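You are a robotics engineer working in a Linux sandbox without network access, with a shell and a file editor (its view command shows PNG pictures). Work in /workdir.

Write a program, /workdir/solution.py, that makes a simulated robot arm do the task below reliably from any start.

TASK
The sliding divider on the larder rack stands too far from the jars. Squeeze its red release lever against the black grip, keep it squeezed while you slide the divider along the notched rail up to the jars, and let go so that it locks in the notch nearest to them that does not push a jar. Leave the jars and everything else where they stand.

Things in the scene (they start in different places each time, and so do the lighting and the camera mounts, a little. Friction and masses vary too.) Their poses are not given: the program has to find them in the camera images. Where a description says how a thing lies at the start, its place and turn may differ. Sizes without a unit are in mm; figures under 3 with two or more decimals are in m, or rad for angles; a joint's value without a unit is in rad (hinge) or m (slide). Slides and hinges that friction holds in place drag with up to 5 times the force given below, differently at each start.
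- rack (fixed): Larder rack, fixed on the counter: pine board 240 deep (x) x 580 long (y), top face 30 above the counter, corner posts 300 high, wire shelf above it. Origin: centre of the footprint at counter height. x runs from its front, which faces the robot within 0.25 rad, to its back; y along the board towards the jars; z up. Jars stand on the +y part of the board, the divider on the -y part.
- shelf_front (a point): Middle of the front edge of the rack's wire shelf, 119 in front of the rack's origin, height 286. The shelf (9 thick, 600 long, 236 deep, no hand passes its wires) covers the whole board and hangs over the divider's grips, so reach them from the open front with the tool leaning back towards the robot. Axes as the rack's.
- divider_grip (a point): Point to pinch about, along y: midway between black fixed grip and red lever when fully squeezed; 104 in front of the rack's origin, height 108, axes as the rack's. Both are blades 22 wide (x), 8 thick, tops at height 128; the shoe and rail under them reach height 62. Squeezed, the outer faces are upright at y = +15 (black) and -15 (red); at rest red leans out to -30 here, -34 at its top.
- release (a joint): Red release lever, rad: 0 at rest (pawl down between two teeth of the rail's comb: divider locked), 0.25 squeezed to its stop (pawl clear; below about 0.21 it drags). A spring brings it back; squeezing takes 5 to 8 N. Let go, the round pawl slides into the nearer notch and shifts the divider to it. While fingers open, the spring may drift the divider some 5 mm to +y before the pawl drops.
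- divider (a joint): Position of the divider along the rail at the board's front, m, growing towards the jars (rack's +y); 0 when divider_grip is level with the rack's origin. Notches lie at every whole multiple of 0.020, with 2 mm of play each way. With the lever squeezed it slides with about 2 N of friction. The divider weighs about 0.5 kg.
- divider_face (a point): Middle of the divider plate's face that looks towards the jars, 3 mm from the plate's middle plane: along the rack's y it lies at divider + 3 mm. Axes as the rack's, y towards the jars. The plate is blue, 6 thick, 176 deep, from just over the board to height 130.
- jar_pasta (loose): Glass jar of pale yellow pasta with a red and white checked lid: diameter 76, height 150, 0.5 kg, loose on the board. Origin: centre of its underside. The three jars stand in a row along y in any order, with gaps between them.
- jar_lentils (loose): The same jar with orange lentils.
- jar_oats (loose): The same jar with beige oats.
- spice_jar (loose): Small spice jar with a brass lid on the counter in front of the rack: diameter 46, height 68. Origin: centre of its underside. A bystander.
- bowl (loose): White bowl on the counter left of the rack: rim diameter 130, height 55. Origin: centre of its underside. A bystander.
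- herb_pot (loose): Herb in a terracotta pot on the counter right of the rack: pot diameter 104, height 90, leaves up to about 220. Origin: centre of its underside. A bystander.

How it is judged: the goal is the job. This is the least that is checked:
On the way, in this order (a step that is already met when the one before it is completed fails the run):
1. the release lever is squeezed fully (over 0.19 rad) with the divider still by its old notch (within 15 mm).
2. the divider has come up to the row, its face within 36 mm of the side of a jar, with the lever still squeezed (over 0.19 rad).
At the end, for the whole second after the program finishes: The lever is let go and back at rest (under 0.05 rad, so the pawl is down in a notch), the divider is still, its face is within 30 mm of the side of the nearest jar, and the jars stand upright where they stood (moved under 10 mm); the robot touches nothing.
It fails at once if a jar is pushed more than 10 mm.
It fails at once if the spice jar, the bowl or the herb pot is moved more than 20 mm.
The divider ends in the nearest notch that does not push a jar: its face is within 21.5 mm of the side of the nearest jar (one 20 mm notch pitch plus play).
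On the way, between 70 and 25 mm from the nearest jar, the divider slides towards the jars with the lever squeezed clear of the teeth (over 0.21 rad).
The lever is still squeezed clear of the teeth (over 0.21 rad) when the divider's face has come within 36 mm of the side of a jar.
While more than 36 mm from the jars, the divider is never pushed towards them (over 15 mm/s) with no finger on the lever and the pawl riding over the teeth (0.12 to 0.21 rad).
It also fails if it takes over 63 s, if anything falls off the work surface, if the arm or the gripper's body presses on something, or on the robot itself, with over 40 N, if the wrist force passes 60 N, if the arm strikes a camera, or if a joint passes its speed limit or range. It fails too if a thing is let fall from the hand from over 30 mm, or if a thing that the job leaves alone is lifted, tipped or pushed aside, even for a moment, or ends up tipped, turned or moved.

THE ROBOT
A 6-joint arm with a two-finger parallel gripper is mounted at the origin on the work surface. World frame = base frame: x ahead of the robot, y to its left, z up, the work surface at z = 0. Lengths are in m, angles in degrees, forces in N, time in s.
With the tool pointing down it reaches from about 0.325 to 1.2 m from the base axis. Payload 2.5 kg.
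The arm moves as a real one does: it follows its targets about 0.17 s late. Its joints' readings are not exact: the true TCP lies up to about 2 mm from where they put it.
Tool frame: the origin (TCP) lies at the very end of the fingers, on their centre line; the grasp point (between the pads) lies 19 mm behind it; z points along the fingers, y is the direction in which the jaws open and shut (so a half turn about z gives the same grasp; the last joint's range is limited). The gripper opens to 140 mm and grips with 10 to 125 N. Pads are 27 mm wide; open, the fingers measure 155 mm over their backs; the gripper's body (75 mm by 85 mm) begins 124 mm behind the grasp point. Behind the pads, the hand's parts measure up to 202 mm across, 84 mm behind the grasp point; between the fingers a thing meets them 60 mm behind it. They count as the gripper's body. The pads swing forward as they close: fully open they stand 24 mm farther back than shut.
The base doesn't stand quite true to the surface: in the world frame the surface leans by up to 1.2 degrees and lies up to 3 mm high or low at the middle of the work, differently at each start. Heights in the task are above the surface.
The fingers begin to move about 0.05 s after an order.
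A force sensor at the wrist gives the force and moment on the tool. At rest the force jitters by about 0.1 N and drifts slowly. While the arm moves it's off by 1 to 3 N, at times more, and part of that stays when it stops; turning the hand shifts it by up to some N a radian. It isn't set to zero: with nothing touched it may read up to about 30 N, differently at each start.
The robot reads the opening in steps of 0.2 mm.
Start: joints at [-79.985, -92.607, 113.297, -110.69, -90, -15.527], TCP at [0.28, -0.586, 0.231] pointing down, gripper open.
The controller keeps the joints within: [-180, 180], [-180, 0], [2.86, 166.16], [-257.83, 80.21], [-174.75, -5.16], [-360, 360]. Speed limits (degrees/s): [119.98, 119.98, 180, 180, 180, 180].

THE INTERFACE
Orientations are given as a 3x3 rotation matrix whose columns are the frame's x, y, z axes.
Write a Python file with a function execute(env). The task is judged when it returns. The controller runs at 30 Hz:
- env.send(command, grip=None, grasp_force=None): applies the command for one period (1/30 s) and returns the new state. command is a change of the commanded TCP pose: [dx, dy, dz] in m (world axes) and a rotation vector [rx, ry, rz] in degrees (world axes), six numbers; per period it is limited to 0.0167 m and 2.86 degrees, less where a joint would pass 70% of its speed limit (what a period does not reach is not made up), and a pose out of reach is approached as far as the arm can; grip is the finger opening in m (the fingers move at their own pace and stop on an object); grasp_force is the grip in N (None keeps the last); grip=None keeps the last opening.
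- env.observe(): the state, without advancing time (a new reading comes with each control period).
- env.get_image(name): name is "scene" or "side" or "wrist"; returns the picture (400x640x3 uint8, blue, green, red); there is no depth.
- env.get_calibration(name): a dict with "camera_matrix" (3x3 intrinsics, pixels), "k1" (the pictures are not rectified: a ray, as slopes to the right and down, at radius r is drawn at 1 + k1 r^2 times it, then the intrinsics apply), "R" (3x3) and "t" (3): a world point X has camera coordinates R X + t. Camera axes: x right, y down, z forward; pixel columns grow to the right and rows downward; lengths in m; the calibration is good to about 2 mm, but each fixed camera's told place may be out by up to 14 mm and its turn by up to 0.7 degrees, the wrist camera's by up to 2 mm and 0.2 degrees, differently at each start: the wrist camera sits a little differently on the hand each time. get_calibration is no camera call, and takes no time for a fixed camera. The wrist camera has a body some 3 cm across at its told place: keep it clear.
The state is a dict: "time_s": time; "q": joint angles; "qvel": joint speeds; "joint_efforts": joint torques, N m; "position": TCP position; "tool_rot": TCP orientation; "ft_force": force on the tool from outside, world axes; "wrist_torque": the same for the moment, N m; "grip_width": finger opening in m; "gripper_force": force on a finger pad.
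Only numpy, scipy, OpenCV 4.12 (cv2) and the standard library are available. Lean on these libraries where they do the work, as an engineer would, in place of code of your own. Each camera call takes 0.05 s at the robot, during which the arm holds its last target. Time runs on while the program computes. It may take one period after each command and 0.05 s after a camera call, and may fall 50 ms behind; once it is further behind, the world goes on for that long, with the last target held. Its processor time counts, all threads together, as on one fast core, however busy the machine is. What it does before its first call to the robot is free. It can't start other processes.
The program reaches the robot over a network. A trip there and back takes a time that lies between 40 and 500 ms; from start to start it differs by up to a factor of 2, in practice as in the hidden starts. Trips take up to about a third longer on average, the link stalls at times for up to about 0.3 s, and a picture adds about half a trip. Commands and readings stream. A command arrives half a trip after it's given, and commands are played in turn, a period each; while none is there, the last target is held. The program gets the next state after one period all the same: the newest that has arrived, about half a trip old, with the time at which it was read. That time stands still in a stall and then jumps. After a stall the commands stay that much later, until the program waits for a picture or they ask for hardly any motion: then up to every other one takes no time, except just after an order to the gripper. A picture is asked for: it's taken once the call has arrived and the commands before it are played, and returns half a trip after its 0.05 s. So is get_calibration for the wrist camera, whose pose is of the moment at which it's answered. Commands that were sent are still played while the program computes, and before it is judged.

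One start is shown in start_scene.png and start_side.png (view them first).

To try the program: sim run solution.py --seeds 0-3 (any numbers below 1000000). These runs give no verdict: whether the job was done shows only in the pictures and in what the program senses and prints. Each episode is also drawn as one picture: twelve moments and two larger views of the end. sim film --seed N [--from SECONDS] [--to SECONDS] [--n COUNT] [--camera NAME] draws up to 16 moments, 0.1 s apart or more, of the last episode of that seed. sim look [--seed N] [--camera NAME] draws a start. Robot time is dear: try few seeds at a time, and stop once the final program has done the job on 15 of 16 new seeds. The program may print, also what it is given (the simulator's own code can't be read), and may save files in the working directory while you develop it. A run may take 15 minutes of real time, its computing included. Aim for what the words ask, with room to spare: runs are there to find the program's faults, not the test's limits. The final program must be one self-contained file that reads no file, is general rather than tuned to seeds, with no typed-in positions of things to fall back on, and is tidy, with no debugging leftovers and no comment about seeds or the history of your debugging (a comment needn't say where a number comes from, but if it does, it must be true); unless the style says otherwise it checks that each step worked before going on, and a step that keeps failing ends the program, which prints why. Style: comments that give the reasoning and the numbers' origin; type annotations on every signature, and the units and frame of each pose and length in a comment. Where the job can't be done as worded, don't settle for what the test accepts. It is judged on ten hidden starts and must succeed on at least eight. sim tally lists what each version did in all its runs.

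View /workdir/start_scene.png

View /workdir/start_side.png

```bash
cd /workdir; ls -la; sim --help; sim run --help; sim look --help; sim film --help; nproc; python3 -V
```

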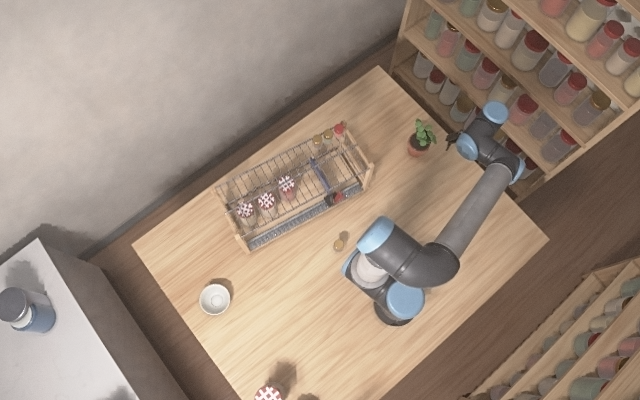

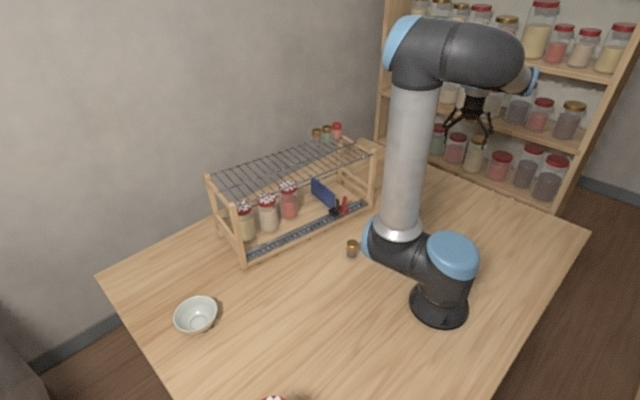

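```text
total 700
drwxr-xr-x  3 agent agent   4096 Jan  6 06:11 .
drwxr-xr-x 23 root  root    4096 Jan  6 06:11 ..
drwxr-xr-x  2 agent agent   4096 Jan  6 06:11 pics
-rw-r--r--  1 agent agent 369716 Jan  1  1970 start_scene.png
-rw-r--r--  1 agent agent 331079 Jan  1  1970 start_side.png
usage: sim [-h] {run,look,film,tally} ...

positional arguments:
  {run,look,film,tally}

options:
  -h, --help            show this help message and exit
usage: sim run [-h] [--seeds SEEDS] [--film] program

positional arguments:
  program

options:
  -h, --help     show this help message and exit
  --seeds SEEDS
  --film
usage: sim look [-h] [--seed SEED] [--camera CAMERA]

options:
  -h, --help       show this help message and exit
  --seed SEED
  --camera CAMERA
usage: sim film [-h] [--seed SEED] [--from START] [--to STOP] [--n N]
                [--camera CAMERA]

options:
  -h, --help       show this help message and exit
  --seed SEED
  --from START
  --to STOP
  --n N
  --camera CAMERA
4
Python 3.13.15
```

```bash
cd /workdir; for s in 1 2 3; do sim look --seed $s; done; sim look --seed 1 --camera wrist; ls pics; python3 -c "import cv2,scipy,numpy;print(cv2.__version__,scipy.__version__,numpy.__version__)"; python3 -c "import matplotlib"
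```

```text
picture: /workdir/pics/look_1.png
picture: /workdir/pics/look_2.png
picture: /workdir/pics/look_3.png
picture: /workdir/pics/look_4.png
look_1.png
look_2.png
look_3.png
look_4.png
4.12.0 1.16.1 2.3.5
Traceback (most recent call last):
  File "<string>", line 1, in <module>
    import matplotlib
ModuleNotFoundError: No module named 'matplotlib'
```

View /workdir/pics/look_1.png

View /workdir/pics/look_2.png

View /workdir/pics/look_3.png

View /workdir/pics/look_4.png

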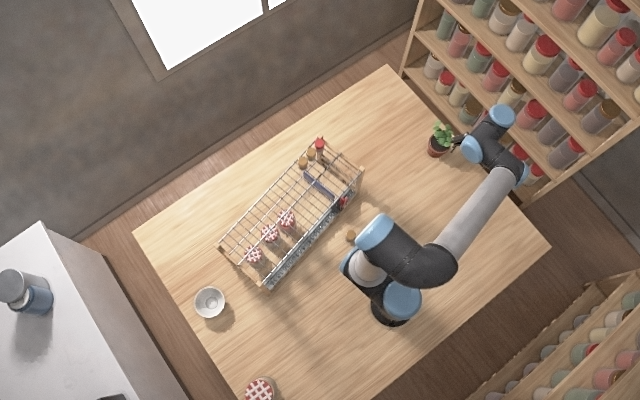

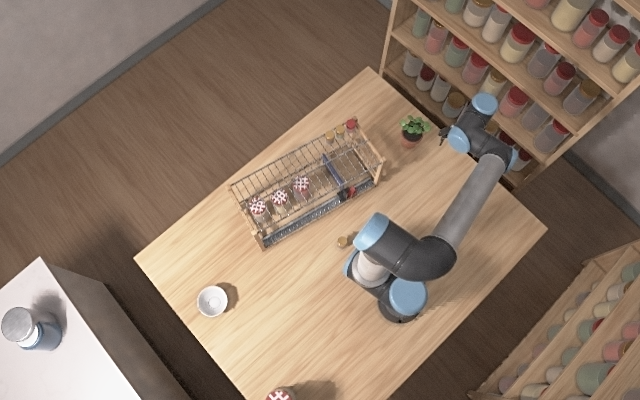

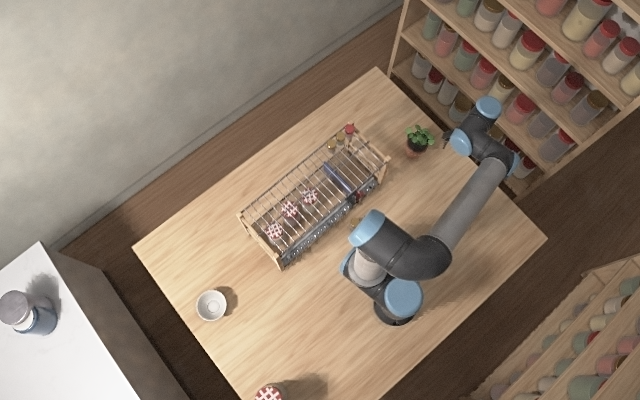

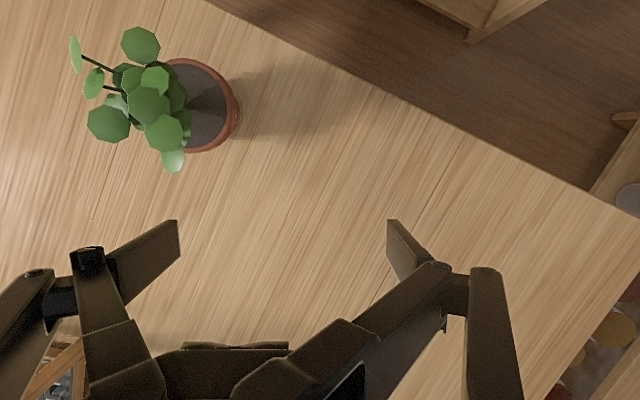

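```bash
cd /workdir; mkdir -p d; cat > probe.py <<'E'
import numpy as np, cv2, pickle, time
np.set_printoptions(precision=4,suppress=True)
def execute(env):
    s=env.observe(); print(s)
    out={'s':s}
    for n in ('scene','side','wrist'):
        c=env.get_calibration(n); im=env.get_image(n); out[n]=(c,im)
        print(n,c,'pos',-np.array(c['R']).T@c['t'],env.observe()['time_s'])
    R=np.array(s['tool_rot']);c=out['wrist'][0]
    print('cam in tool',R.T@(-np.array(c['R']).T@c['t']-s['position']),R.T@np.array(c['R']).T)
    pickle.dump(out,open('d/p%d.pkl'%int(time.time()*10%1e6),'wb'))
E
sim run probe.py --seeds 1; ls d pics
```

```text
seed 1: ran (2.28 s)
  peaks (forces smoothed over 0.04 s; joint_speed as a share of its limit): {'wrist_N': 0.03, 'joint_speed': 0.0}
  printed:
    {'time_s': 0.0, 'q': array([ -79.9847,  -92.6065,  113.2969, -110.6907,  -89.9999,  -15.5264]), 'qvel': array([-0.0241,  0.0184, -0.0876,  0.0038,  0.1101,  0.0843]), 'joint_efforts': array([  0.6378, -39.9795, -44.7233,  -4.2832,   0.0494,   0.0196]), 'position': array([ 0.2803, -0.5865,  0.2312]), 'tool_rot': array([[ 0.4312, -0.9023,  0.    ],
           [-0.9023, -0.4312, -0.    ],
           [ 0.    , -0.    , -1.    ]]), 'ft_force': array([ 1.1514, -7.1628, -3.2721]), 'wrist_torque': array([0.0251, 0.0075, 0.004 ]), 'gripper_force': 0.0, 'grip_width': 0.13991900000000002}
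    scene {'camera_matrix': array([[457.2028,   0.    , 317.4433],
           [  0.    , 457.2028, 201.8986],
           [  0.    ,   0.    ,   1.    ]]), 'k1': -0.10599212443521505, 'R': array([[-0.5937, -0.8046,  0.0067],
           [-0.7704,  0.566 , -0.2936],
           [ 0.2324, -0.1795, -0.9559]]), 't': array([0.3306, 0.438 , 1.9412])} pos [0.0825 0.3665 1.982 ] 0.2
    side {'camera_matrix': array([[363.0669,   0.    , 321.1915],
           [  0.    , 363.0669, 197.9561],
           [  0.    ,   0.    ,   1.    ]]), 'k1': 0.019332133989907376, 'R': array([[-0.715 , -0.6991, -0.0024],
           [-0.4106,  0.4228, -0.8079],
           [ 0.5658, -0.5766, -0.5893]]), 't': array([0.377 , 0.3541, 1.2074])} pos [-0.2682  0.8101  0.9986] 0.475
    wrist {'camera_matrix': array([[308.5959,   0.    , 318.3818],
           [  0.    , 308.5959, 197.2875],
           [  0.    ,   0.    ,   1.    ]]), 'k1': 0.00941206819968457, 'R': array([[-0.902 , -0.4317, -0.001 ],
           [-0.4223,  0.8818,  0.2102],
           [-0.0899,  0.19  , -0.9777]]), 't': array([-0.0235,  0.6074,  0.5973])} pos [ 0.2889 -0.6592  0.4563] 0.9
    cam in tool [ 0.0694  0.0236 -0.2251] [[ 0.0006 -0.9777 -0.2102]
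     [ 1.      0.0008 -0.0008]
     [ 0.001  -0.2102  0.9776]]
1 run
d:
p159852.pkl

pics:
look_1.png
look_2.png
look_3.png
look_4.png
```

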